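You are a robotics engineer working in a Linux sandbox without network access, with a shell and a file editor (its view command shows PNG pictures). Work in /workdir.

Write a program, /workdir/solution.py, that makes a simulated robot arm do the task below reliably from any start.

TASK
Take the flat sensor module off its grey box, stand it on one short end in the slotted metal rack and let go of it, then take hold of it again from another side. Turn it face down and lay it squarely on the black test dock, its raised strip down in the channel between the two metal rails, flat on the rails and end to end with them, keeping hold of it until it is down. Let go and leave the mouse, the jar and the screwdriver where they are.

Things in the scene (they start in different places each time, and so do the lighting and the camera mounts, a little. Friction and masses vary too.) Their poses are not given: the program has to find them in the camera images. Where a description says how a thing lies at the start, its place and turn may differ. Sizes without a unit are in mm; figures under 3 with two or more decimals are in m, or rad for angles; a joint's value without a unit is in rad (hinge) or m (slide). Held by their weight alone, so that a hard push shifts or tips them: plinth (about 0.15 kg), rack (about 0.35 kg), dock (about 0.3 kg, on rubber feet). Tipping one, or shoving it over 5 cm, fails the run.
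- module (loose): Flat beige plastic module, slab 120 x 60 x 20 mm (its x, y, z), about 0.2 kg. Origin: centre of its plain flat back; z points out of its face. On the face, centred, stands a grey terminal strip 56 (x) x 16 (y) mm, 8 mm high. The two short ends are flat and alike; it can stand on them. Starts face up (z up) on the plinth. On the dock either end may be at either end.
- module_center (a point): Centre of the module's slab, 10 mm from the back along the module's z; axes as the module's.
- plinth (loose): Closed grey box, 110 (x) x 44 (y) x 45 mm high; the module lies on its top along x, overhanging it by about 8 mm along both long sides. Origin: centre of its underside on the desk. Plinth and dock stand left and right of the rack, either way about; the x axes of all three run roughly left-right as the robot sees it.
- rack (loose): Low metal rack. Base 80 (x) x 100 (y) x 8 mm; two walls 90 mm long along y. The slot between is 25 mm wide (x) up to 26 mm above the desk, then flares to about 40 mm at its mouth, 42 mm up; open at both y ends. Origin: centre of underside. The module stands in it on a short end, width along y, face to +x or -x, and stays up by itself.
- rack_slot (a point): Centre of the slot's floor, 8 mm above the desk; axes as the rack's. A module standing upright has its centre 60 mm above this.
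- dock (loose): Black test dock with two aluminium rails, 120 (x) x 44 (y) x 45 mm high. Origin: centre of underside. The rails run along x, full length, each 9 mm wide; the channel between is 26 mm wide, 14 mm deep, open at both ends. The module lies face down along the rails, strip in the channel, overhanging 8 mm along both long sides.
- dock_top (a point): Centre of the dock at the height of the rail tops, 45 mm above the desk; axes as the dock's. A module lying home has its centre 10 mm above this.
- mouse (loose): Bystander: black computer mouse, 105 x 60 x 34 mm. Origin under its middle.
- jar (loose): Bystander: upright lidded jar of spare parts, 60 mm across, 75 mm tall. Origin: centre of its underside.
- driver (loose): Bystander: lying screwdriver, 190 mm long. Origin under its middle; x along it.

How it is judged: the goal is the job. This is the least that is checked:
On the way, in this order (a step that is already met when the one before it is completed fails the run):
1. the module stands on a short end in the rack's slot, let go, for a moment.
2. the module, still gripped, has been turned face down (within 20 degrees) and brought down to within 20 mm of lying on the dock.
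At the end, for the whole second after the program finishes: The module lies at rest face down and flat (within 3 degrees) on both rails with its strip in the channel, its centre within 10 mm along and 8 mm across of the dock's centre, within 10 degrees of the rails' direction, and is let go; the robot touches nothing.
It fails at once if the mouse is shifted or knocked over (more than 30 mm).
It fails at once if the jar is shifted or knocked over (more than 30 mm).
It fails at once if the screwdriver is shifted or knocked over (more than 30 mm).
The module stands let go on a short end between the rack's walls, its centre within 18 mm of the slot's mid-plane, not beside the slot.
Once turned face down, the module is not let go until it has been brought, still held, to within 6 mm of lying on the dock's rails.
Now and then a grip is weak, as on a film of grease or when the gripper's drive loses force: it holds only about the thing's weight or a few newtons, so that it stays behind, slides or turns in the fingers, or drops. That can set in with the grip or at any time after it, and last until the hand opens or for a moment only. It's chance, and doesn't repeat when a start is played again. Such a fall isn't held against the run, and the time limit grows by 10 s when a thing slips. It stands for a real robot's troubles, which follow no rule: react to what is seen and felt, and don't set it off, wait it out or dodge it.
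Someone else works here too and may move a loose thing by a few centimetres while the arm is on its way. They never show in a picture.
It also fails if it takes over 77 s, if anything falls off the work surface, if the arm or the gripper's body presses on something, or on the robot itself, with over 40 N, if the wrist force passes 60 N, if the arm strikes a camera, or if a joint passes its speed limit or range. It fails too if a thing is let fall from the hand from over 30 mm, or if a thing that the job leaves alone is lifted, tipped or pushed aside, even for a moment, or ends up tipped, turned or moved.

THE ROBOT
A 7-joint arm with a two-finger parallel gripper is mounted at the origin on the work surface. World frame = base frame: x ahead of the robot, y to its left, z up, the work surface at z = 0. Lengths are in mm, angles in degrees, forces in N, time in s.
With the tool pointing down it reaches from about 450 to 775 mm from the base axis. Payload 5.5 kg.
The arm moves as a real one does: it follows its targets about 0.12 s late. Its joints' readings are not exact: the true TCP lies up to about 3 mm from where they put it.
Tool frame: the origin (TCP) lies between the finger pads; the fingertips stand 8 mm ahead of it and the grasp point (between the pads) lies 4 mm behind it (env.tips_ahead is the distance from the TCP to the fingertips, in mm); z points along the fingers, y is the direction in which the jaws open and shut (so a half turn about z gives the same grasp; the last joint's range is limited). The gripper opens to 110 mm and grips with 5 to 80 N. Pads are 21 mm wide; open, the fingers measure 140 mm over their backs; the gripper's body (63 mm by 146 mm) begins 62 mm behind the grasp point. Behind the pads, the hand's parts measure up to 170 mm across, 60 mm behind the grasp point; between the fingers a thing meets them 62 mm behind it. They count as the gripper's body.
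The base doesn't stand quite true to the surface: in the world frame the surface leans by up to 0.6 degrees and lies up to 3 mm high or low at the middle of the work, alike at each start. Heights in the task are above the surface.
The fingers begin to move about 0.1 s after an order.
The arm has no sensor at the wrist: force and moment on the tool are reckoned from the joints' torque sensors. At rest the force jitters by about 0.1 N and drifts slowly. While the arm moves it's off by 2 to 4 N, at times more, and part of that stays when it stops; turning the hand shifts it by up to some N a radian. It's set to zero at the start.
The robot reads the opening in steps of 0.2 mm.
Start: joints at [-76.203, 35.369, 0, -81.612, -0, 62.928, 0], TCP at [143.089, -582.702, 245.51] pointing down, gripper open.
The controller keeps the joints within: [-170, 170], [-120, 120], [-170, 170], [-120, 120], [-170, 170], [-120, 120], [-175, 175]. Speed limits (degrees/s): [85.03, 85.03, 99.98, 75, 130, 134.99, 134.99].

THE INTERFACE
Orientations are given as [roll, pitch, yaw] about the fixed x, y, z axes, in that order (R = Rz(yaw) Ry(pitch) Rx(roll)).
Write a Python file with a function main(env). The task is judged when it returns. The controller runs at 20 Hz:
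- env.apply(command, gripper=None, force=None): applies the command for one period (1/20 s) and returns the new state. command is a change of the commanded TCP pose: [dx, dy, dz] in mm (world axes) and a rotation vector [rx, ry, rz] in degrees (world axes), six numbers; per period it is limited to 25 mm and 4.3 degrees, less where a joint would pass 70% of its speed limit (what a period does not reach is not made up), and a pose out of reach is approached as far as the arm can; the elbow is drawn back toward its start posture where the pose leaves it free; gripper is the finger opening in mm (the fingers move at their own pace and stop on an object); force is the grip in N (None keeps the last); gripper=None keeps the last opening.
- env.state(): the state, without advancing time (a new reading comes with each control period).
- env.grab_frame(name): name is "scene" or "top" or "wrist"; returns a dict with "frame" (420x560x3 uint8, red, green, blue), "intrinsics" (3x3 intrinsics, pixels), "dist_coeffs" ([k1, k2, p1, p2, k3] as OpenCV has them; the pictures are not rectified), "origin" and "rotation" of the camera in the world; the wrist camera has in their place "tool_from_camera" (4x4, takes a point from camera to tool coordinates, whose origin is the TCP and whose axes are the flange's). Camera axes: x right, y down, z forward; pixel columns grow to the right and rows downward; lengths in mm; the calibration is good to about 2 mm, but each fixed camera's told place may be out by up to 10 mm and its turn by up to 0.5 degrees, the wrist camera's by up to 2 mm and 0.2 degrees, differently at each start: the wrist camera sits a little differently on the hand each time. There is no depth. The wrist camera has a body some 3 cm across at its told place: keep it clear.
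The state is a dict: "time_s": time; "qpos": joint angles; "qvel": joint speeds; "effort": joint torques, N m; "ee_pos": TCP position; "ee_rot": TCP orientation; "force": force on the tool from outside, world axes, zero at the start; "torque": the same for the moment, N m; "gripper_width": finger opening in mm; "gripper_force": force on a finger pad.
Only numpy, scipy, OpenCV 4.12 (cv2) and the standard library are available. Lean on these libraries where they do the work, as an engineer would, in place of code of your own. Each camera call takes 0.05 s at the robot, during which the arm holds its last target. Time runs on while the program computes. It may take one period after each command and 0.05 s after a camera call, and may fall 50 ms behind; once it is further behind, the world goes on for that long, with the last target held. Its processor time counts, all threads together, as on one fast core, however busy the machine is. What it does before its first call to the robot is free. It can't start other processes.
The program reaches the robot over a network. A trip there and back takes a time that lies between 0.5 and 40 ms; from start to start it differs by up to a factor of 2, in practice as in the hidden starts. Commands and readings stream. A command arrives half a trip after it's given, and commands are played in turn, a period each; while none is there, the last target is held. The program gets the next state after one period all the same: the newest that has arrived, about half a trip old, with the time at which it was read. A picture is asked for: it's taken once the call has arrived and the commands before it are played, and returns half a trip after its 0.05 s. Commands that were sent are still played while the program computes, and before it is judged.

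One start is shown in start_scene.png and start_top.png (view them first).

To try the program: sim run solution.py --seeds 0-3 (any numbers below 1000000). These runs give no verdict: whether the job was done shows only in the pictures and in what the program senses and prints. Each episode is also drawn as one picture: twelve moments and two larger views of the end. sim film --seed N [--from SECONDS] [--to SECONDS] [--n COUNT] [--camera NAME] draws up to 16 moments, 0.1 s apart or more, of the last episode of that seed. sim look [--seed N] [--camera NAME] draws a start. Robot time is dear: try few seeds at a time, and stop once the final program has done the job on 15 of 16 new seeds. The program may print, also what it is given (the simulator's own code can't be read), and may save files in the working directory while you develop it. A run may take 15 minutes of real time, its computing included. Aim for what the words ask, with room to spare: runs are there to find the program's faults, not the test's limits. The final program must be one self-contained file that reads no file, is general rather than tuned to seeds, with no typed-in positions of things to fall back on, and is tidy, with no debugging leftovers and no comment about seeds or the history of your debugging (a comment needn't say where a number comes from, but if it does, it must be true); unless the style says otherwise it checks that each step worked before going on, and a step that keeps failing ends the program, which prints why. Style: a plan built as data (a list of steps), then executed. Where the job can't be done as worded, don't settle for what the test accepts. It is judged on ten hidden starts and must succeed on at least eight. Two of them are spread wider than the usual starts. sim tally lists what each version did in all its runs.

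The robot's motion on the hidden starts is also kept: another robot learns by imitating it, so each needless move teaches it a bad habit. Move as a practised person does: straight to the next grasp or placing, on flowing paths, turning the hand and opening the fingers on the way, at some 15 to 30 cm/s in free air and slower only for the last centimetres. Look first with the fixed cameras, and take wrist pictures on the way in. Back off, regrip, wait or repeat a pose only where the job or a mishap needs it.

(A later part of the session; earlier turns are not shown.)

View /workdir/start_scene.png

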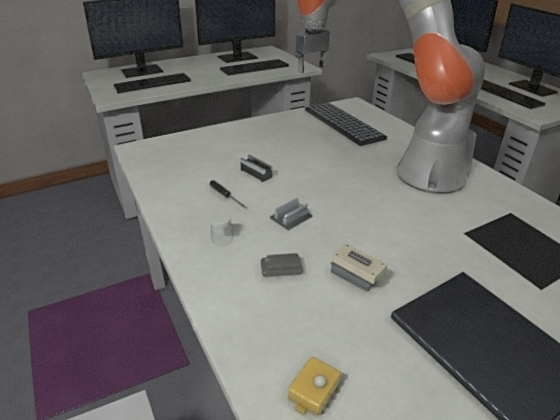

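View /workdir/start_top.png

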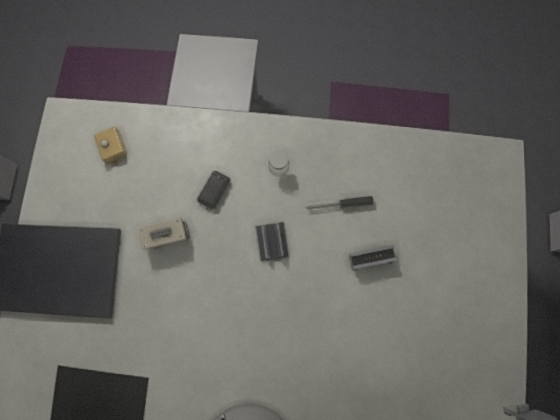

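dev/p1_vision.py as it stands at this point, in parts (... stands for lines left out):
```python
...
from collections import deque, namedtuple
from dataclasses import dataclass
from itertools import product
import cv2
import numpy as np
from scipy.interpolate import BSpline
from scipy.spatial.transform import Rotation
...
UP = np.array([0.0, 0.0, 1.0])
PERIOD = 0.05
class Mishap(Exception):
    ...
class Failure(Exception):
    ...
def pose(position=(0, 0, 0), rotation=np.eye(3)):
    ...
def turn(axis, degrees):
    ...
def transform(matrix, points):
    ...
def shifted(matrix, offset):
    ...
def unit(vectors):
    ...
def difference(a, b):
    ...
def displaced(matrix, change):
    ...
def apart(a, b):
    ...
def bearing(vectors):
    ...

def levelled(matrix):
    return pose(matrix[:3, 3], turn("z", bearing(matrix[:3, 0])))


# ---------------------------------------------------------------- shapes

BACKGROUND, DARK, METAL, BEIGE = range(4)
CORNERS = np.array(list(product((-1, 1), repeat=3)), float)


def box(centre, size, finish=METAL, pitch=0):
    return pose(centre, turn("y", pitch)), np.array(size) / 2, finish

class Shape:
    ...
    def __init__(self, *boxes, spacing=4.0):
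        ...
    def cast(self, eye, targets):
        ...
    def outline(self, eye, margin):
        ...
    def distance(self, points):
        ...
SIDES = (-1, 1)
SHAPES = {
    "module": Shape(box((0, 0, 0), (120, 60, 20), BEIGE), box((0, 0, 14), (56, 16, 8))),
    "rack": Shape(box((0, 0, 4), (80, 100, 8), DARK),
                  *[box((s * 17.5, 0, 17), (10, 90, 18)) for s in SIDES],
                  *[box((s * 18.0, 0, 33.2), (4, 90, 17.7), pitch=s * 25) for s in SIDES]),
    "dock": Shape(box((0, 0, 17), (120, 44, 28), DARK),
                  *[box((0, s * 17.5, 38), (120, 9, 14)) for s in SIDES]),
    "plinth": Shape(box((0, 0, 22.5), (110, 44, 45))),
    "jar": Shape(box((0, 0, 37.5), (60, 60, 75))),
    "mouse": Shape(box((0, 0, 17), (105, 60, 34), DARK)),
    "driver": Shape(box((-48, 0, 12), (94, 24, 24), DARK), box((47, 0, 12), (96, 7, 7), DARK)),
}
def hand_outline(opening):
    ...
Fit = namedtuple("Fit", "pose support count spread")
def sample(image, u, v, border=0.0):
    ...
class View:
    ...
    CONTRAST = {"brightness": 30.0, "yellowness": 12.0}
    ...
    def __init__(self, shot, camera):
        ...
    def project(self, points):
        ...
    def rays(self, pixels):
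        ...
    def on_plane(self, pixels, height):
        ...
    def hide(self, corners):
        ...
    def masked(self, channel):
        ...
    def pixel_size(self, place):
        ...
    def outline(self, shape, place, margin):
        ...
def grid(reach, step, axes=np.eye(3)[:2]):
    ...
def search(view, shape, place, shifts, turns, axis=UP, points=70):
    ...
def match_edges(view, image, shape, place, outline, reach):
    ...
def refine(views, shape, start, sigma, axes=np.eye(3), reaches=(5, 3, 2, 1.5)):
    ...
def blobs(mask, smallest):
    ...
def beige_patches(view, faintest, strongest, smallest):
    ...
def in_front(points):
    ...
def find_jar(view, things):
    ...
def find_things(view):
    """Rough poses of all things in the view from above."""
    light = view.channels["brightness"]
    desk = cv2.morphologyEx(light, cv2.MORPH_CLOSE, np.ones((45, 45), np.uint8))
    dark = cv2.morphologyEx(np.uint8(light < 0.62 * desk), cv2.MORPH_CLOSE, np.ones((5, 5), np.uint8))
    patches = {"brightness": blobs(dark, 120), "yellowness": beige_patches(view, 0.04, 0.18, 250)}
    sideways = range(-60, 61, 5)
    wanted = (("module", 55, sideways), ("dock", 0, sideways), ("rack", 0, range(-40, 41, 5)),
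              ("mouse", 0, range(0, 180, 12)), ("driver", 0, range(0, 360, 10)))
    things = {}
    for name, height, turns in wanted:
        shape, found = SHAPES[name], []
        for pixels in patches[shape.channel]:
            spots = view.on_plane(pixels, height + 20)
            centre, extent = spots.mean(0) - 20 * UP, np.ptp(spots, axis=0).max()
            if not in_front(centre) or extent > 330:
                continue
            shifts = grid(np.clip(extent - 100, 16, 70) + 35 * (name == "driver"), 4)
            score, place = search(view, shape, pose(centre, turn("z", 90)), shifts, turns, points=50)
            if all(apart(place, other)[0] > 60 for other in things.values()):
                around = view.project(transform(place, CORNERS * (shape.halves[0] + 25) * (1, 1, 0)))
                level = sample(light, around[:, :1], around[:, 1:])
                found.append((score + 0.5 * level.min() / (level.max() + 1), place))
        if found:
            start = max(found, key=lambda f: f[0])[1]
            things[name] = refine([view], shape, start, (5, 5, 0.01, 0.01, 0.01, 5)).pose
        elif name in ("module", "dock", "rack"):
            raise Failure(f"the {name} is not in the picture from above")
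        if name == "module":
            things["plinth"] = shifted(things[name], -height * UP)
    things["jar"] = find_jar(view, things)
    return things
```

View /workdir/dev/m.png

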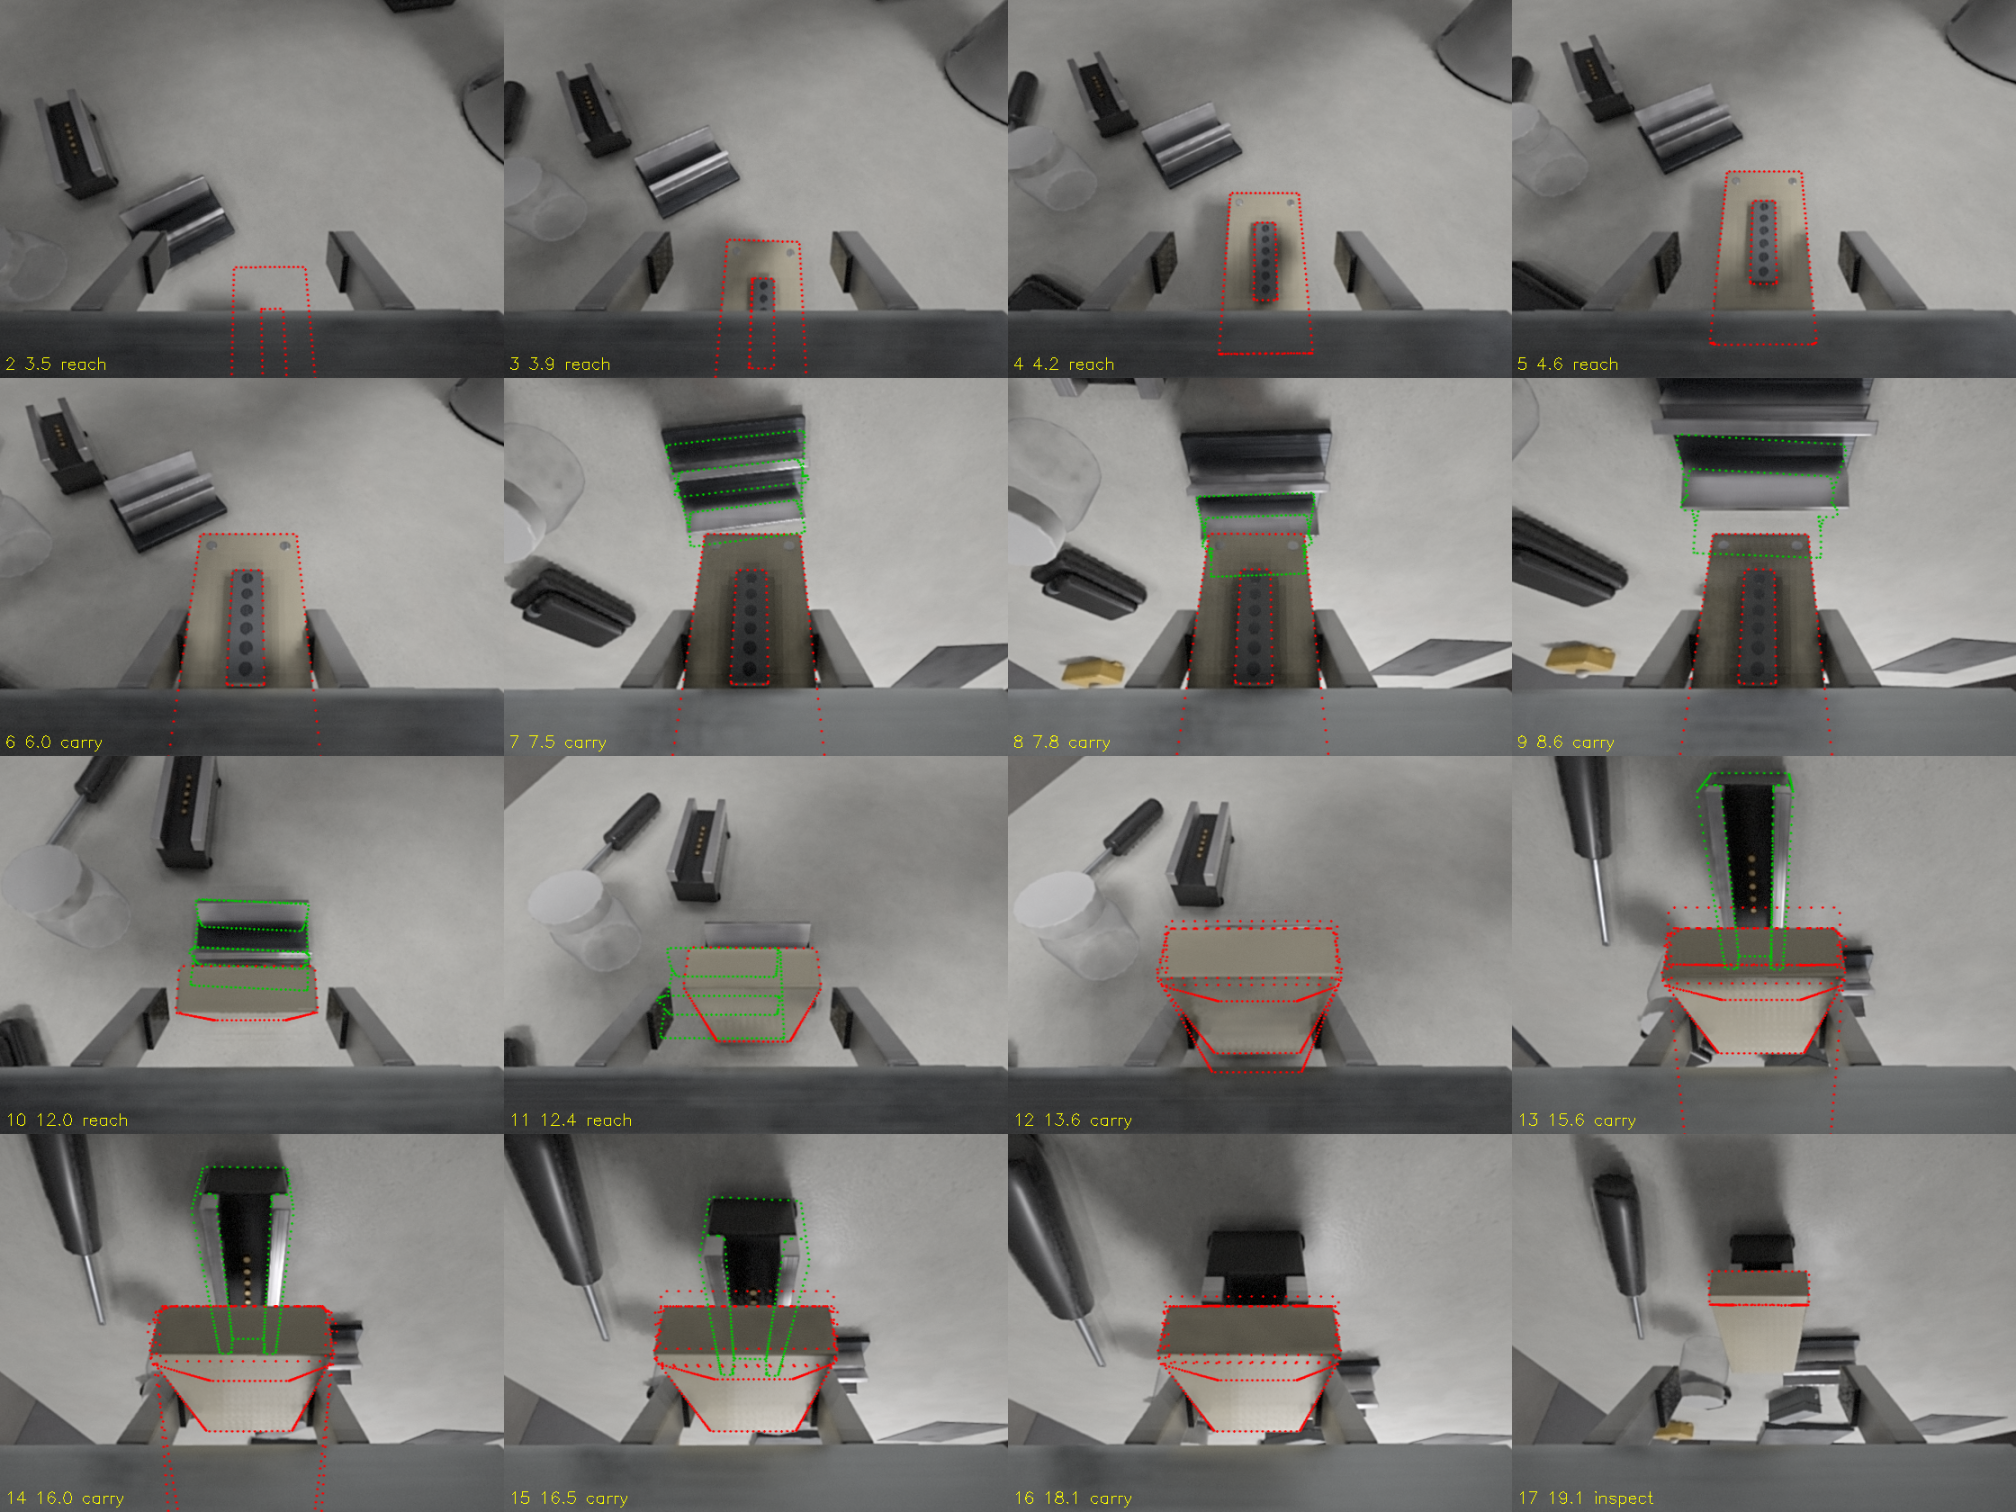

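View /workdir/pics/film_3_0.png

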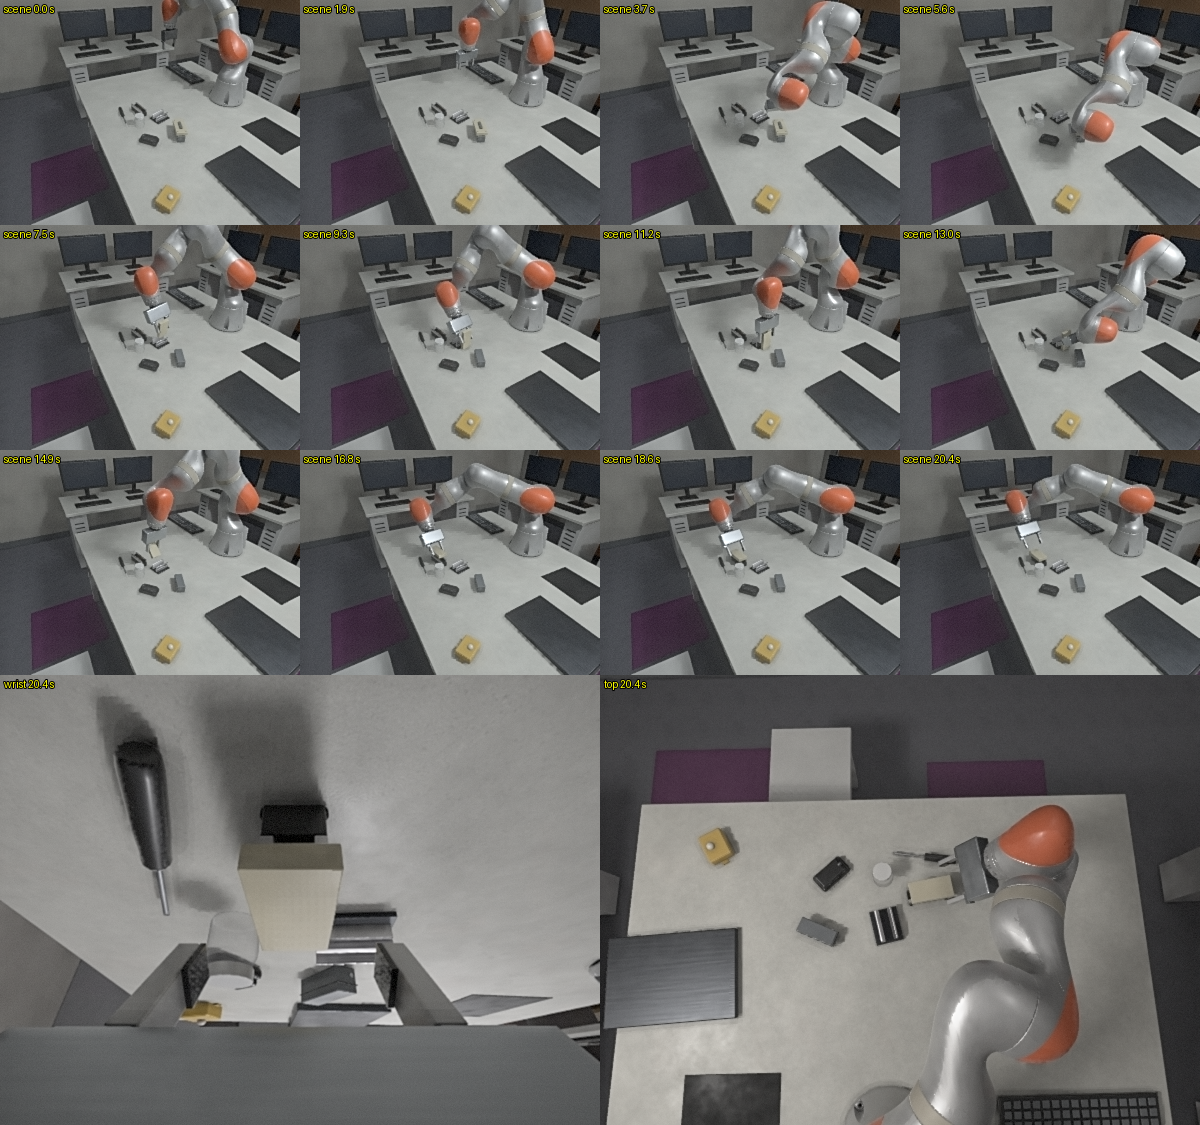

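```bash
cd /workdir; python3 - <<'E'
s=open('dev/p1_vision.py').read()
a=s.index('BACKGROUND, DARK');b=s.index('def blobs')
s=s[:a]+'''DESK, DARK, METAL, SHADED, BEIGE = range(5)  # SHADED: upright metal, which may mirror dark parts
CORNERS = np.array(list(product((-1, 1), repeat=3)), float)
SIDES = (-1, 1)

# For an edge between two finishes: +1 if the first is the lighter (for beige, the yellower), 0 if
# either may be, and how far such an edge can be relied on to show.
EDGE_SIGN, EDGE_WORTH = np.zeros((2, 5, 5), np.float32)
for *pair, polarity, reliance in ((DESK, DARK, 1, 1.0), (METAL, DARK, 1, 1.0), (METAL, SHADED, 1, 0.5),
                                  (SHADED, DARK, 1, 0.2), (METAL, DESK, 0, 0.5), (SHADED, DESK, 0, 0.5),
                                  (BEIGE, DESK, 1, 1.0), (BEIGE, METAL, 1, 0.7)):
    EDGE_SIGN[pair, pair[::-1]], EDGE_WORTH[pair, pair[::-1]] = (polarity, -polarity), reliance

Outline = namedtuple("Outline", "points normals sign worth outer")


def subset(outline, chosen):
    return Outline(*(field[chosen] for field in outline))


def box(centre, size, finish=METAL, pitch=0):
    return pose(centre, turn("y", pitch)), np.array(size) / 2, finish


class Shape:
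    """A rigid thing made of boxes, with points sampled along their edges."""

    SPACING = 2.0

    def __init__(self, *boxes):
        self.frames, self.halves, self.finishes = map(np.array, zip(*boxes))
        self.channel = "yellowness" if BEIGE in self.finishes else "brightness"
        self.corners = np.vstack([transform(frame, CORNERS * half) for frame, half, _ in boxes])
        points, tangents = [], []
        for (frame, half, _), axis in product(boxes, range(3)):
            count = round(2 * half[axis] / self.SPACING)
            along = np.outer((np.arange(count) + 0.5) * 2, np.eye(3)[axis]) / max(count, 1)
            for corner in CORNERS[CORNERS[:, axis] < 0]:
                points.append(transform(frame, (corner + along) * half))
                tangents.append(np.tile(frame[:3, axis], (count, 1)))
        self.points, self.tangents = np.vstack(points), np.vstack(tangents)

    def cast(self, eye, targets):
        """First hits of rays from the eye: share of the way to each target, and the finish hit."""
        rotations = self.frames[:, :3, :3].transpose(0, 2, 1)
        origin = rotations @ (eye - self.frames[:, :3, 3])[..., None]
        inverse = 1 / (rotations @ (targets - eye).T + 1e-9)
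        middle, span = -origin * inverse, self.halves[..., None] * np.abs(inverse)
        enter, leave = (middle - span).max(1), (middle + span).min(1)
        enter[(enter > leave) | (enter < 0)] = np.inf
        share = enter.min(0)
        return share, np.where(np.isfinite(share), self.finishes[enter.argmin(0)], DESK)

    def outline(self, eye, pixel):
        """Points a few pixels apart on the visible edges between different finishes."""
        normals = np.cross(self.tangents, unit(self.points - eye))
        run = np.cumsum(np.linalg.norm(normals, axis=1)) * self.SPACING / min(4 * pixel, 4)
        chosen = np.diff(np.floor(run), prepend=-1) > 0
        points, normals = self.points[chosen], unit(normals[chosen])
        rays = [points, points + 1.2 * pixel * normals, points - 1.2 * pixel * normals]
        share, (_, one, other) = (a.reshape(3, -1) for a in self.cast(eye, np.vstack(rays)))
        worth = EDGE_WORTH[one, other] * (share[0] > 0.997)
        if self.channel == "yellowness":
            worth *= (one == BEIGE) | (other == BEIGE)
        outer = np.float32(one == DESK) - (other == DESK)
        return subset(Outline(points, normals, EDGE_SIGN[one, other], worth, outer), worth > 0)

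    def distance(self, points):
        """Signed distance of each point from the shape."""
        nearest = np.inf
        for frame, half in zip(self.frames, self.halves):
            excess = np.abs((points - frame[:3, 3]) @ frame[:3, :3]) - half
            x, y, z = np.moveaxis(excess, -1, 0)
            outside = np.sqrt(sum(np.maximum(c, 0) ** 2 for c in (x, y, z)))
            nearest = np.minimum(nearest, outside + np.minimum(np.maximum(np.maximum(x, y), z), 0))
        return nearest


SHAPES = {
    "module": Shape(box((0, 0, 0), (120, 60, 20), BEIGE), box((0, 0, 14), (56, 16, 8))),
    "rack": Shape(box((0, 0, 4), (80, 100, 8), DARK),
                  *[box((s * 17.5, 0, 17), (10, 90, 18), SHADED) for s in SIDES],
                  *[box((s * 18.0, 0, 33.2), (4, 90, 17.7), pitch=s * 25) for s in SIDES]),
    "dock": Shape(box((0, 0, 17), (120, 44, 28), DARK),
                  *[box((0, s * 17.5, 37.9), (120, 9, 13.8), SHADED) for s in SIDES],
                  *[box((0, s * 17.5, 44.9), (120, 9, 0.2)) for s in SIDES]),
    "plinth": Shape(box((0, 0, 22.5), (110, 44, 45))),
    "jar": Shape(box((0, 0, 37.5), (60, 60, 75))),
    "mouse": Shape(box((0, 0, 17), (105, 60, 34), DARK)),
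    "driver": Shape(box((-48, 0, 12), (94, 24, 24), DARK), box((47, 0, 12), (96, 7, 7), DARK)),
    "finger": Shape(box((0, 0, -36), (22, 15, 89))),
    "palm": Shape(box((0, 0, -88), (66, 180, 24))),
}


# ---------------------------------------------------------------- vision

Fit = namedtuple("Fit", "pose support count spread")


def sample(image, u, v, border=0.0):
    return cv2.remap(image, np.float32(u), np.float32(v), cv2.INTER_LINEAR, borderValue=border)


class View:
    """An undistorted picture and the pose of the camera that took it."""

    CONTRAST = {"brightness": 30.0, "yellowness": 10.0}
    maps = {}

    def __init__(self, shot, camera):
        self.camera, self.K = camera, np.asarray(shot["intrinsics"], float)
        self.P = self.K @ np.linalg.inv(camera)[:3]
        key = self.K.tobytes()
        if key not in self.maps:
            self.maps[key] = cv2.initUndistortRectifyMap(
                self.K, np.asarray(shot["dist_coeffs"]), None, self.K,
                shot["frame"].shape[1::-1], cv2.CV_16SC2)
        self.colour = cv2.remap(shot["frame"], *self.maps[key], cv2.INTER_LINEAR)
        red, green, blue = cv2.split(cv2.GaussianBlur(np.float32(self.colour), (5, 5), 0.7))
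        warm = (red + green) / 2
        desk = warm[::8, ::8] >= np.median(warm[::8, ::8])
        tint = np.median((warm[::8, ::8] / (blue[::8, ::8] + 0.1))[desk])
        self.desk_level = np.median(warm[::8, ::8][desk])
        self.channels = {"brightness": (red + green + blue) / 3, "yellowness": warm - tint * blue}
        self.blockers = []  # (shape, pose) of what may stand in front
        self.hidden = np.zeros(red.shape, np.uint8)  # pixels of what surely does
        cv2.rectangle(self.hidden, (0, 0), (red.shape[1] - 1, red.shape[0] - 1), 1, 3)

    def project(self, points):
        h = points @ self.P[:, :3].T + self.P[:, 3]
        return h[..., :2] / np.maximum(h[..., 2:], 1.0)

    def rays(self, pixels):
        return np.c_[pixels, np.ones(len(pixels))] @ np.linalg.inv(self.P[:, :3]).T

    def on_plane(self, pixels, height):
        rays, eye = self.rays(pixels), self.camera[:3, 3]
        return eye + rays * (height - eye[2]) / rays[:, 2:]

    def hide(self, shape, place):
        pixels = self.project(transform(place, shape.corners))
        hull = cv2.convexHull(np.int32(np.clip(pixels, -9000, 9000)))
        cv2.fillConvexPoly(self.hidden, hull, 1)
        cv2.polylines(self.hidden, [hull], True, 1, 5)

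    def masked(self, channel):
        return np.where(self.hidden, np.float32("nan"), self.channels[channel])

    def pixel_size(self, place):
        return np.linalg.norm(place[:3, 3] - self.camera[:3, 3]) / self.K[0, 0]

    def outline(self, shape, place):
        """The shape's outline, less what the blockers cover or nearly cover."""
        eye = self.camera[:3, 3]
        outline = shape.outline(transform(np.linalg.inv(place), eye), self.pixel_size(place))
        for blocker, at in self.blockers:
            local = np.linalg.inv(at)
            near = np.vstack([outline.points + 1.5 * side * outline.normals for side in SIDES])
            share = blocker.cast(transform(local, eye), transform(local @ place, near))[0]
            outline = subset(outline, (share > 0.99).reshape(2, -1).all(0))
        return outline


def grid(reach, step, axes=np.eye(3)[:2]):
    line = np.arange(-(reach // step), reach // step + 1) * step
    return np.array([(a, b) for a in line for b in line if np.hypot(a, b) <= reach + step]) @ axes


def search(view, shape, place, shifts, turns, peaks=1, points=70):
    """Shifts and turns about the vertical that best explain the contrast across a shape's outline
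    and leave nothing of it sticking out. Returns (score, pose) pairs, the best first."""
    outline = view.outline(shape, place)
    if not len(outline.points):
        return [(0.0, place)]
    total = np.cumsum(outline.worth)
    edge, normal, sign, _, outer = subset(
        outline, np.searchsorted(total, (np.arange(points) + 0.5) * total[-1] / points))
    margin = max(2.5, 1.3 * view.pixel_size(place))
    halo = (edge + (margin + 7) * outer[:, None] * normal)[outer != 0][::2]
    probes = np.vstack([edge + margin * normal, edge - margin * normal, halo])
    image, contrast = view.masked(shape.channel), view.CONTRAST[shape.channel]
    moves = np.float32(view.P[:, :3] @ shifts.T)[:, None]
    places, scores = [displaced(place, np.r_[0, 0, 0, UP * degrees]) for degrees in turns], []
    for turned in places:
        base = np.float32(transform(turned, probes) @ view.P[:, :3].T + view.P[:, 3])
        u, v, w = base.T[:, :, None] + moves
        one, other, outside = np.split(sample(image, u / w, v / w, np.nan), [points, 2 * points])
        step = np.clip(cv2.patchNaNs(one - other, 0) / contrast, -1, 1)
        stray = outside - 5 if shape.channel == "yellowness" else 0.5 * view.desk_level - outside
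        stray = np.clip(np.nan_to_num(stray) / contrast, 0, 1)
        scores.append((sign @ step + 0.5 * np.float32(sign == 0) @ np.abs(step) - 2 * stray.sum(0)) / points)
    best_turn, best = np.argmax(scores, 0), np.max(scores, 0)
    found = []
    for _ in range(peaks):
        i = best.argmax()
        found.append((float(best[i]), shifted(places[best_turn[i]], shifts[i])))
        best[np.linalg.norm(shifts - shifts[i], axis=1) < 8] = -np.inf
    return found


def match_edges(view, images, channel, place, outline, reach):
    """Look across each outline point for its edge: residuals in pixels, Jacobians, how clearly
    each edge shows, and its worth."""
    points, sign = transform(place, outline.points), outline.sign[:, None]
    pixels = view.project(points)
    across = unit(view.project(transform(place, outline.points + 0.1 * outline.normals)) - pixels)
    steps = np.arange(-np.ceil(reach) - 1, np.ceil(reach) + 1.25, 0.5)
    u, v = (pixels[:, None] + steps[:, None] * across[:, None]).transpose(2, 0, 1)
    slopes = {}
    for name, image in images.items():
        profile = sample(image, u, v, np.nan) / view.CONTRAST[name]
        slopes[name] = profile[:, 2:] - profile[:, :-2]
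    slope, steps = slopes[channel], steps[1:-1]
    if channel == "yellowness":  # colour is blurred in the pictures; brightness sharpens the edge
        slope = slope * (1 + np.minimum(np.abs(slopes["brightness"]), 1))
    seen = np.isfinite(slope[:, np.abs(steps) <= 1.5]).all(1)
    slope = np.nan_to_num(np.where(sign == 0, np.abs(slope), sign * slope))
    peak = (slope[:, 1:-1] >= slope[:, :-2]) & (slope[:, 1:-1] > slope[:, 2:])
    index = (peak * slope[:, 1:-1] * np.exp(-(steps[1:-1] / reach) ** 2)).argmax(1)
    rows = np.arange(len(points))
    before, top, after = (slope[rows, index + i] for i in range(3))
    residual = steps[index + 1] + np.clip(
        0.25 * (before - after) / np.minimum(before - 2 * top + after, -1e-6), -0.5, 0.5)
    clarity = np.clip((top * peak[rows, index] - 0.08) / 0.15, 0, 1)
    depth = points @ view.P[2, :3] + view.P[2, 3]
    gradient = across @ view.P[:2, :3] - np.outer((across * pixels).sum(1), view.P[2, :3])
    gradient /= np.maximum(depth, 1.0)[:, None]
    jacobian = np.c_[gradient, np.radians(np.cross(points - place[:3, 3], gradient))]
    return residual[seen], jacobian[seen], clarity[seen], outline.worth[seen]


def refine(views, shape, start, sigma, axes=np.eye(3), reaches=(5, 3, 2, 1.5)):
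    """Fit a pose to the edges in the views. sigma: how far it may stray, along and about axes."""
    frame = np.kron(np.eye(2), axes)
    prior = frame @ np.diag(1 / np.square(sigma, dtype=float)) @ frame.T
    images = [{name: view.masked(name) for name in {shape.channel, "brightness"}} for view in views]
    place = start
    for index, reach in enumerate(reaches):
        if index % 2 == 0:
            outlines = [view.outline(shape, place) for view in views]
        matches = [match_edges(view, image, shape.channel, place, outline,
                               max(2, reach / view.pixel_size(place)))
                   for view, image, outline in zip(views, images, outlines) if len(outline.points)]
        if sum(len(match[0]) for match in matches) < 12:
            return Fit(start, 0.0, 0, np.inf)
        residual, jacobian, clarity, worth = map(np.concatenate, zip(*matches))
        strayed, change = difference(place, start), np.zeros(6)
        for scale in (reach, reach / 2, reach / 3):
            weight = worth * clarity / (1 + ((residual - jacobian @ change) / scale) ** 2) ** 2
            information = jacobian.T * weight @ jacobian + prior
            change = np.linalg.solve(information, jacobian.T @ (weight * residual) - prior @ strayed)
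        place = displaced(place, change)
    agreeing = worth * clarity * (np.abs(residual - jacobian @ change) < 1.3)
    spread = np.sqrt(np.trace(np.linalg.inv(information)[:3, :3]))
    return Fit(place, agreeing.sum() / worth.sum(), worth.sum(), spread)


'''+s[b:]
s=s.replace('score, place = search(view, shape, pose(centre, turn("z", 90)), shifts, turns, points=50)','score, place = search(view, shape, pose(centre, turn("z", 90)), shifts, turns, points=50)[0]')
open('dev/p1_vision.py','w').write(s)
E
cat > dev/t5.py <<'E'
import sys,pickle,time; sys.path.insert(0,'dev')
from p1_vision import *
from p1_vision import np
exec(open('dev/p2_motion.py').read())
np.set_printoptions(precision=1,suppress=True,linewidth=220)
L=pickle.load(open('data/run_1.pkl','rb'))
G=dict(rack=pose((556,2,-2),turn('z',101.8)),dock=pose((645,-122,-2),turn('z',99)),module=pose((534,185,51),turn('z',68)))
def mk(sh,st,dt=0):
    T=pose(st['ee_pos'],turn('xyz',st['ee_rot']));tw=jacobian(st['qpos'])@np.radians(st['qvel'])
    T=displaced(T,np.r_[tw[:3]*1000,np.degrees(tw[3:])]*dt)
    v=View(sh,T@sh['tool_from_camera']);v.hide(SHAPES['palm'],T)
    for s in SIDES: v.hide(SHAPES['finger'],T@pose((0,s*(st['gripper_width']/2+7.5),0)))
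    return v,T,tw
ims=[]
for i,(n,sh,st) in enumerate(L['shots']):
    if i<2 or i in(11,12,17): continue
    for name in ('rack','dock','module'):
        if name=='module' and i>5 or name=='rack' and i>10 or name=='dock' and 7<=i<=9: continue
        o=[]
        for dt in (0,-.02):
            v,T,tw=mk(sh,st,dt);held=[s[5] for s in L['steps'] if s[3]<=i][-1]
            if held is not None: v.hide(SHAPES['module'],T@held)
            t=time.process_time();c=search(v,SHAPES[name],G[name],grid(60,3.5),range(-20,21,5),3);t=time.process_time()-t
            t1=time.process_time();F=[refine([v],SHAPES[name],p,(10,10,3,.3,.3,5)) for _,p in c];t1=time.process_time()-t1
            if dt==0: print(i,name,'v',tw[:3]*1000,np.degrees(tw[3:]),'ms %d %d'%(t*1000,t1*1000));v0,F0=v,F[0]
            print('    ',dt,*['| %.2f %s %.1f sup %.2f n%d s%.1f'%(s,f.pose[:3,3],bearing(f.pose[:3,0]),*f[1:]) for (s,_),f in zip(c,F)])
        if (i,name) in((7,'rack'),(8,'rack'),(9,'rack'),(13,'dock'),(14,'dock'),(15,'dock')):
            im=cv2.resize(v0.colour[:230,130:430,::-1],None,fx=2.2,fy=2.2,interpolation=cv2.INTER_CUBIC);ol=v0.outline(SHAPES[name],F0.pose)
            for (x,y),si in zip((v0.project(transform(F0.pose,ol.points))-[130,0]+.5)*2.2-.5,ol.sign): cv2.circle(im,(int(x*4),int(y*4)),4,(0,0,255) if si else (0,255,0),-1,cv2.LINE_AA,2)
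            ims.append(im)
cv2.imwrite('dev/z.png',np.vstack([np.hstack(ims[:3]),np.hstack(ims[3:])]))
E
OMP_NUM_THREADS=1 python3 dev/t5.py
```

View /workdir/dev/z.png

```text
2 rack v [ 81.2 248.9 -41.3] [-16.1  -0.9  -7.8] ms 12 10
     0 | 0.61 [556.2   1.3  -2.4] 101.9 sup 0.77 n117 s1.5 | 0.50 [539.4  -2.5  -2.6] 101.5 sup 0.50 n138 s7.8 | 0.48 [529.8  -4.2  -2. ] 101.3 sup 0.45 n145 s3.1
     -0.02 | 0.55 [549.5  -4.7  -3. ] 101.7 sup 0.70 n120 s2.0 | 0.51 [531.4  -8.3  -2.7] 101.3 sup 0.53 n144 s4.4 | 0.48 [525.8  -9.2  -2. ] 101.6 sup 0.45 n151 s2.8
2 dock v [ 81.2 248.9 -41.3] [-16.1  -0.9  -7.8] ms 11 10
     0 | 0.72 [ 645.7 -120.9    0.1] 99.2 sup 0.73 n241 s1.3 | 0.52 [ 643.4 -107.     0.2] 99.2 sup 0.55 n245 s1.8 | 0.47 [ 648.4 -138.6    0.3] 99.1 sup 0.49 n236 s2.0
     -0.02 | 0.63 [ 643.1 -116.6    0.1] 99.2 sup 0.58 n244 s1.7 | 0.62 [ 644.6 -124.9   -0.4] 99.3 sup 0.73 n242 s1.3 | 0.54 [ 642.  -109.7    0. ] 99.2 sup 0.54 n248 s2.4
2 module v [ 81.2 248.9 -41.3] [-16.1  -0.9  -7.8] ms 11 8
     0 | 0.00 [523.5 129.   51. ] 63.0 sup 0.00 n29 s14.5 | 0.00 [548. 129.  51.] 83.0 sup 0.00 n25 s14.5 | 0.00 [506. 136.  51.] 68.0 sup 0.00 n29 s14.5
     -0.02 | 0.00 [520.  125.5  51. ] 68.0 sup 0.00 n29 s14.5 | 0.00 [506. 136.  51.] 63.0 sup 0.00 n27 s14.5 | 0.00 [537.5 129.   51. ] 63.0 sup 0.00 n24 s14.5
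3 rack v [ 58.9 181.9 -43.3] [-12.3  -1.   -5.4] ms 11 8
     0 | 0.82 [557.1  -0.4  -4.9] 101.9 sup 0.94 n131 s1.1 | 0.56 [561.6   0.1  -5.5] 101.9 sup 0.73 n130 s1.5 | 0.48 [542.5  -3.8  -5.2] 101.7 sup 0.53 n144 s1.9
     -0.02 | 0.89 [556.2  -3.5  -4.7] 102.0 sup 0.94 n130 s1.1 | 0.51 [565.5  -1.9  -5.2] 102.0 sup 0.62 n126 s1.9 | 0.47 [541.7  -6.8  -5. ] 101.9 sup 0.57 n128 s2.0
3 dock v [ 58.9 181.9 -43.3] [-12.3  -1.   -5.4] ms 10 9
     0 | 0.59 [ 646.  -120.    -0.8] 99.0 sup 0.63 n248 s1.8 | 0.52 [ 643.7 -105.7   -0.6] 99.1 sup 0.53 n253 s2.0 | 0.37 [ 646.  -120.    -0.9] 99.0 sup 0.65 n248 s1.8
     -0.02 | 0.54 [ 645.4 -123.    -1.4] 99.1 sup 0.62 n250 s1.8 | 0.49 [ 643.  -109.1   -0.9] 99.2 sup 0.54 n256 s2.0 | 0.35 [640.6 -94.2  -1.6] 99.3 sup 0.42 n265 s4.1
3 module v [ 58.9 181.9 -43.3] [-12.3  -1.   -5.4] ms 14 9
     0 | 0.32 [534.4 185.7  50.3] 67.5 sup 0.93 n50 s1.3 | 0.17 [515.3 139.6  50.6] 67.6 sup 0.23 n109 s7.8 | 0.17 [534.7 185.6  50.5] 67.2 sup 0.94 n51 s1.3
     -0.02 | 0.29 [533.2 182.3  51. ] 67.6 sup 0.94 n49 s1.4 | 0.18 [520.  150.5  51.2] 67.9 sup 0.27 n92 s7.8 | 0.18 [526.6 166.1  51.2] 67.4 sup 0.36 n73 s7.9
4 rack v [ 37.  123.1 -64.2] [-8.9 -0.9 -3.5] ms 11 8
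     0 | 0.84 [557.   -1.4  -5.1] 101.9 sup 0.97 n153 s1.2 | 0.45 [558.5  -8.7  -5.1] 101.8 sup 0.61 n151 s1.7 | 0.39 [548.8  38.2  -3.6] 101.6 sup 0.36 n158 s2.6
     -0.02 | 0.90 [556.4  -3.6  -4.5] 101.9 sup 0.98 n153 s1.2 | 0.40 [572.1  -1.2  -5.4] 101.8 sup 0.60 n125 s1.9 | 0.34 [539.6  -7.7  -5. ] 101.8 sup 0.47 n152 s2.2
4 dock v [ 37.  123.1 -64.2] [-8.9 -0.9 -3.5] ms 16 11
     0 | 0.65 [ 645.7 -119.1   -0.7] 99.1 sup 0.85 n192 s2.0 | 0.58 [ 643.4 -103.6   -1.6] 99.1 sup 0.70 n198 s2.2 | 0.49 [ 643.2 -103.    -1.3] 99.1 sup 0.70 n198 s2.3
     -0.02 | 0.67 [ 645.4 -121.5   -0.6] 99.1 sup 0.83 n194 s2.0 | 0.56 [ 642.9 -105.7   -1.1] 99.1 sup 0.70 n198 s2.2 | 0.44 [ 645.6 -122.2   -1.1] 99.1 sup 0.84 n195 s2.0
4 module v [ 37.  123.1 -64.2] [-8.9 -0.9 -3.5] ms 19 10
     0 | 0.53 [533.9 185.2  50. ] 67.9 sup 0.99 n95 s0.9 | 0.41 [529.  173.   50.2] 67.9 sup 0.61 n109 s3.2 | 0.36 [520.8 152.7  50.2] 68.0 sup 0.49 n114 s6.3
     -0.02 | 0.62 [533.2 182.9  51.2] 67.9 sup 0.99 n96 s0.9 | 0.46 [528.6 171.8  51.1] 68.0 sup 0.63 n105 s3.0 | 0.42 [521.9 155.   51.2] 68.0 sup 0.51 n112 s4.3
5 rack v [ -23.8  -40.9 -101.5] [-0.1 -0.1  1.2] ms 13 9
     0 | 0.85 [556.8  -1.7  -4.9] 101.9 sup 0.95 n153 s1.1 | 0.54 [552.7  20.2  -2.6] 101.5 sup 0.47 n133 s2.4 | 0.49 [557.7  -6.1  -0.6] 101.9 sup 0.60 n152 s1.8
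     -0.02 | 0.87 [557.2  -1.1  -3.1] 101.8 sup 0.96 n152 s1.1 | 0.52 [553.3  19.7  -1.8] 101.4 sup 0.46 n133 s2.3 | 0.44 [570.5   1.5  -3.2] 101.7 sup 0.62 n124 s1.9
5 dock v [ -23.8  -40.9 -101.5] [-0.1 -0.1  1.2] ms 11 9
     0 | 0.65 [ 645.6 -119.2   -0.9] 99.2 sup 0.85 n179 s2.0 | 0.59 [ 643.3 -104.3   -2.1] 99.2 sup 0.68 n183 s2.2 | 0.44 [ 645.6 -119.5   -1. ] 99.2 sup 0.85 n180 s2.0
     -0.02 | 0.69 [ 646.1 -119.4    0.6] 99.2 sup 0.86 n179 s2.0 | 0.59 [ 643.9 -104.5   -0.8] 99.1 sup 0.67 n183 s2.2 | 0.43 [ 646.2 -119.5    0.5] 99.1 sup 0.85 n179 s2.0
5 module v [ -23.8  -40.9 -101.5] [-0.1 -0.1  1.2] ms 13 10
     0 | 0.69 [533.6 184.8  49.6] 68.0 sup 0.97 n118 s0.6 | 0.52 [529.  173.5  49.8] 67.9 sup 0.66 n123 s2.8 | 0.47 [538.1 195.9  49.8] 67.9 sup 0.78 n105 s0.8
     -0.02 | 0.67 [534.1 185.7  51.6] 67.9 sup 0.97 n119 s0.6 | 0.50 [526.9 167.9  51.8] 67.9 sup 0.61 n126 s3.0 | 0.48 [538.7 196.9  51.7] 67.8 sup 0.77 n106 s0.9
6 rack v [  1.4 -17.6  56.3] [11.   1.6  1.9] ms 12 10
     0 | 0.83 [556.6  -1.7  -4.7] 101.7 sup 0.91 n120 s1.1 | 0.53 [564.5  -0.5  -5.1] 101.6 sup 0.63 n117 s1.7 | 0.51 [540.4  -5.4  -4.9] 101.6 sup 0.45 n148 s1.8
     -0.02 | 0.81 [556.5  -1.5  -5.1] 101.8 sup 0.89 n118 s1.1 | 0.55 [564.5  -0.2  -5.4] 101.7 sup 0.63 n119 s1.6 | 0.51 [549.4  -3.2  -5.3] 101.8 sup 0.55 n136 s1.4
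6 dock v [  1.4 -17.6  56.3] [11.   1.6  1.9] ms 11 10
     0 | 0.52 [ 645.1 -118.9   -0.3] 99.1 sup 0.63 n191 s2.0 | 0.51 [642.1 -99.2  -1.1] 99.2 sup 0.45 n197 s2.6 | 0.30 [ 648.1 -109.4   -3.1] 104.6 sup 0.32 n165 s3.0
     -0.02 | 0.49 [ 644.9 -118.6   -0.2] 99.2 sup 0.63 n190 s2.0 | 0.45 [ 642.7 -104.7   -0.8] 99.2 sup 0.47 n193 s2.2 | 0.34 [637.6 -69.9  -2.7] 99.5 sup 0.35 n206 s3.5
7 rack v [  14.9 -101.2   -8. ] [ 50.3 -12.9  11.2] ms 11 10
     0 | 0.76 [555.2   1.    0.6] 101.7 sup 0.84 n199 s0.5 | 0.53 [566.    3.5  -0.2] 101.7 sup 0.56 n200 s1.1 | 0.50 [550.8   0.4  -0.4] 101.7 sup 0.67 n197 s0.8
     -0.02 | 0.74 [554.2   0.9   1.4] 101.5 sup 0.75 n198 s0.5 | 0.58 [559.6   2.4   0.4] 101.5 sup 0.56 n196 s0.7 | 0.46 [543.   -1.1   0.7] 101.5 sup 0.44 n200 s1.5
8 rack v [  9.3 -66.3 -39. ] [30.  -9.7  6.3] ms 12 10
     0 | 0.65 [555.3   1.    0.6] 101.8 sup 0.83 n150 s0.5 | 0.52 [560.1   2.5  -0.4] 101.8 sup 0.65 n147 s0.7 | 0.38 [564.6 -35.9  -4.5] 101.9 sup 0.48 n146 s0.8
     -0.02 | 0.64 [554.7   1.    2.1] 101.6 sup 0.81 n149 s0.5 | 0.43 [547.9  -0.    1.2] 101.5 sup 0.59 n148 s1.0 | 0.43 [560.8 -20.   -4. ] 100.8 sup 0.27 n171 s0.9
9 rack v [ -3.6  15.1 -66.8] [ 0.1 -0.  -0. ] ms 13 12
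     0 | 0.53 [555.8   2.7  -3. ] 101.8 sup 0.57 n151 s0.9 | 0.39 [548.2   1.7  -3.8] 101.9 sup 0.47 n150 s1.7 | 0.37 [570.    3.2   1.6] 102.0 sup 0.36 n156 s2.3
     -0.02 | 0.54 [556.4   4.1  -3.9] 101.8 sup 0.67 n151 s0.5 | 0.38 [568.5   2.8   2.7] 101.8 sup 0.36 n155 s1.4 | 0.36 [548.4   1.8  -3. ] 101.8 sup 0.52 n152 s1.3
10 rack v [-1.9 11.6  2.8] [-49.8 -10.4   0.3] ms 11 10
     0 | 0.62 [552.1   7.3   4.4] 102.2 sup 0.55 n212 s0.8 | 0.46 [559.4   5.2  -0.9] 99.4 sup 0.39 n207 s1.8 | 0.43 [540.8   1.5  -0.8] 98.7 sup 0.34 n205 s3.9
     -0.02 | 0.57 [551.8   8.2   6.1] 102.0 sup 0.52 n279 s0.9 | 0.47 [560.6   6.2  -1.6] 99.2 sup 0.33 n238 s1.9 | 0.37 [542.7   3.6  -0.9] 99.7 sup 0.29 n233 s2.4
10 dock v [-1.9 11.6  2.8] [-49.8 -10.4   0.3] ms 11 11
     0 | 0.68 [ 642.8 -109.3   -0.1] 99.1 sup 0.64 n201 s1.3 | 0.56 [ 644.5 -118.8   -0.4] 99.2 sup 0.76 n185 s1.2 | 0.53 [ 641.7 -102.3   -0.2] 99.2 sup 0.57 n221 s1.5
     -0.02 | 0.67 [ 642.3 -108.9   -2.7] 98.7 sup 0.64 n201 s1.5 | 0.61 [ 644.  -118.1   -3.2] 98.8 sup 0.77 n184 s1.2 | 0.57 [ 641.4 -101.8   -3. ] 98.8 sup 0.58 n214 s1.6
13 dock v [ 53.4 -93.9 -72.4] [46.3  9.1 -0.9] ms 13 15
     0 | 0.58 [ 644.6 -121.8    4.3] 99.2 sup 0.76 n257 s0.6 | 0.56 [ 647.2 -137.8    3.9] 99.2 sup 0.71 n272 s3.7 | 0.48 [ 649.6 -152.5    4.2] 99.3 sup 0.68 n287 s0.9
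     -0.02 | 0.57 [ 643.8 -121.6    6.5] 99.3 sup 0.76 n255 s0.7 | 0.54 [ 646.6 -138.1    5.4] 99.2 sup 0.71 n266 s4.0 | 0.51 [ 647.9 -146.5    5.4] 99.2 sup 0.70 n274 s4.2
14 dock v [ 14.7 -42.6 -10.8] [19.5  4.   0.2] ms 11 13
     0 | 0.52 [ 645.9 -127.8    3.3] 98.7 sup 0.57 n173 s1.0 | 0.49 [ 649.3 -152.1    1.5] 97.8 sup 0.48 n192 s5.4 | 0.46 [ 645.6 -128.5    4.6] 99.0 sup 0.57 n204 s0.7
     -0.02 | 0.51 [ 645.4 -127.9    5. ] 99.1 sup 0.56 n204 s0.8 | 0.47 [ 648.8 -148.9    1.9] 97.9 sup 0.45 n194 s5.1 | 0.44 [ 644.8 -121.4    2.5] 97.9 sup 0.67 n160 s0.8
15 dock v [  0.9  -4.1 -48.7] [ 0.3  0.  -0.3] ms 12 13
     0 | 0.38 [ 645.6 -126.9    3. ] 98.9 sup 0.52 n116 s1.2 | 0.32 [ 647.6 -140.3    3.2] 99.2 sup 0.41 n149 s0.8 | 0.30 [ 645.  -122.1    3.2] 98.8 sup 0.70 n104 s0.7
     -0.02 | 0.38 [ 646.1 -131.4    3.9] 99.2 sup 0.52 n126 s0.8 | 0.35 [ 645.  -122.1    4.2] 98.7 sup 0.70 n105 s0.7 | 0.33 [ 647.5 -140.1    4.1] 99.3 sup 0.44 n145 s0.8
16 dock v [ 0.  -0.5 -1.5] [-0.1 -0.1  0. ] ms 12 14
     0 | 0.22 [ 661.4 -122.8   -3. ] 81.6 sup 0.35 n74 s1.4 | 0.22 [ 643.5 -124.9   -1.8] 100.5 sup 0.31 n70 s1.4 | 0.20 [ 656.2 -132.2   -2.3] 87.1 sup 0.25 n98 s1.6
     -0.02 | 0.23 [ 643.4 -125.    -1.6] 100.7 sup 0.33 n70 s1.5 | 0.21 [ 638.9 -125.9   -4.4] 105.3 sup 0.43 n87 s1.1 | 0.20 [ 655.6 -125.8   -2.5] 88.1 sup 0.39 n83 s1.3
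```

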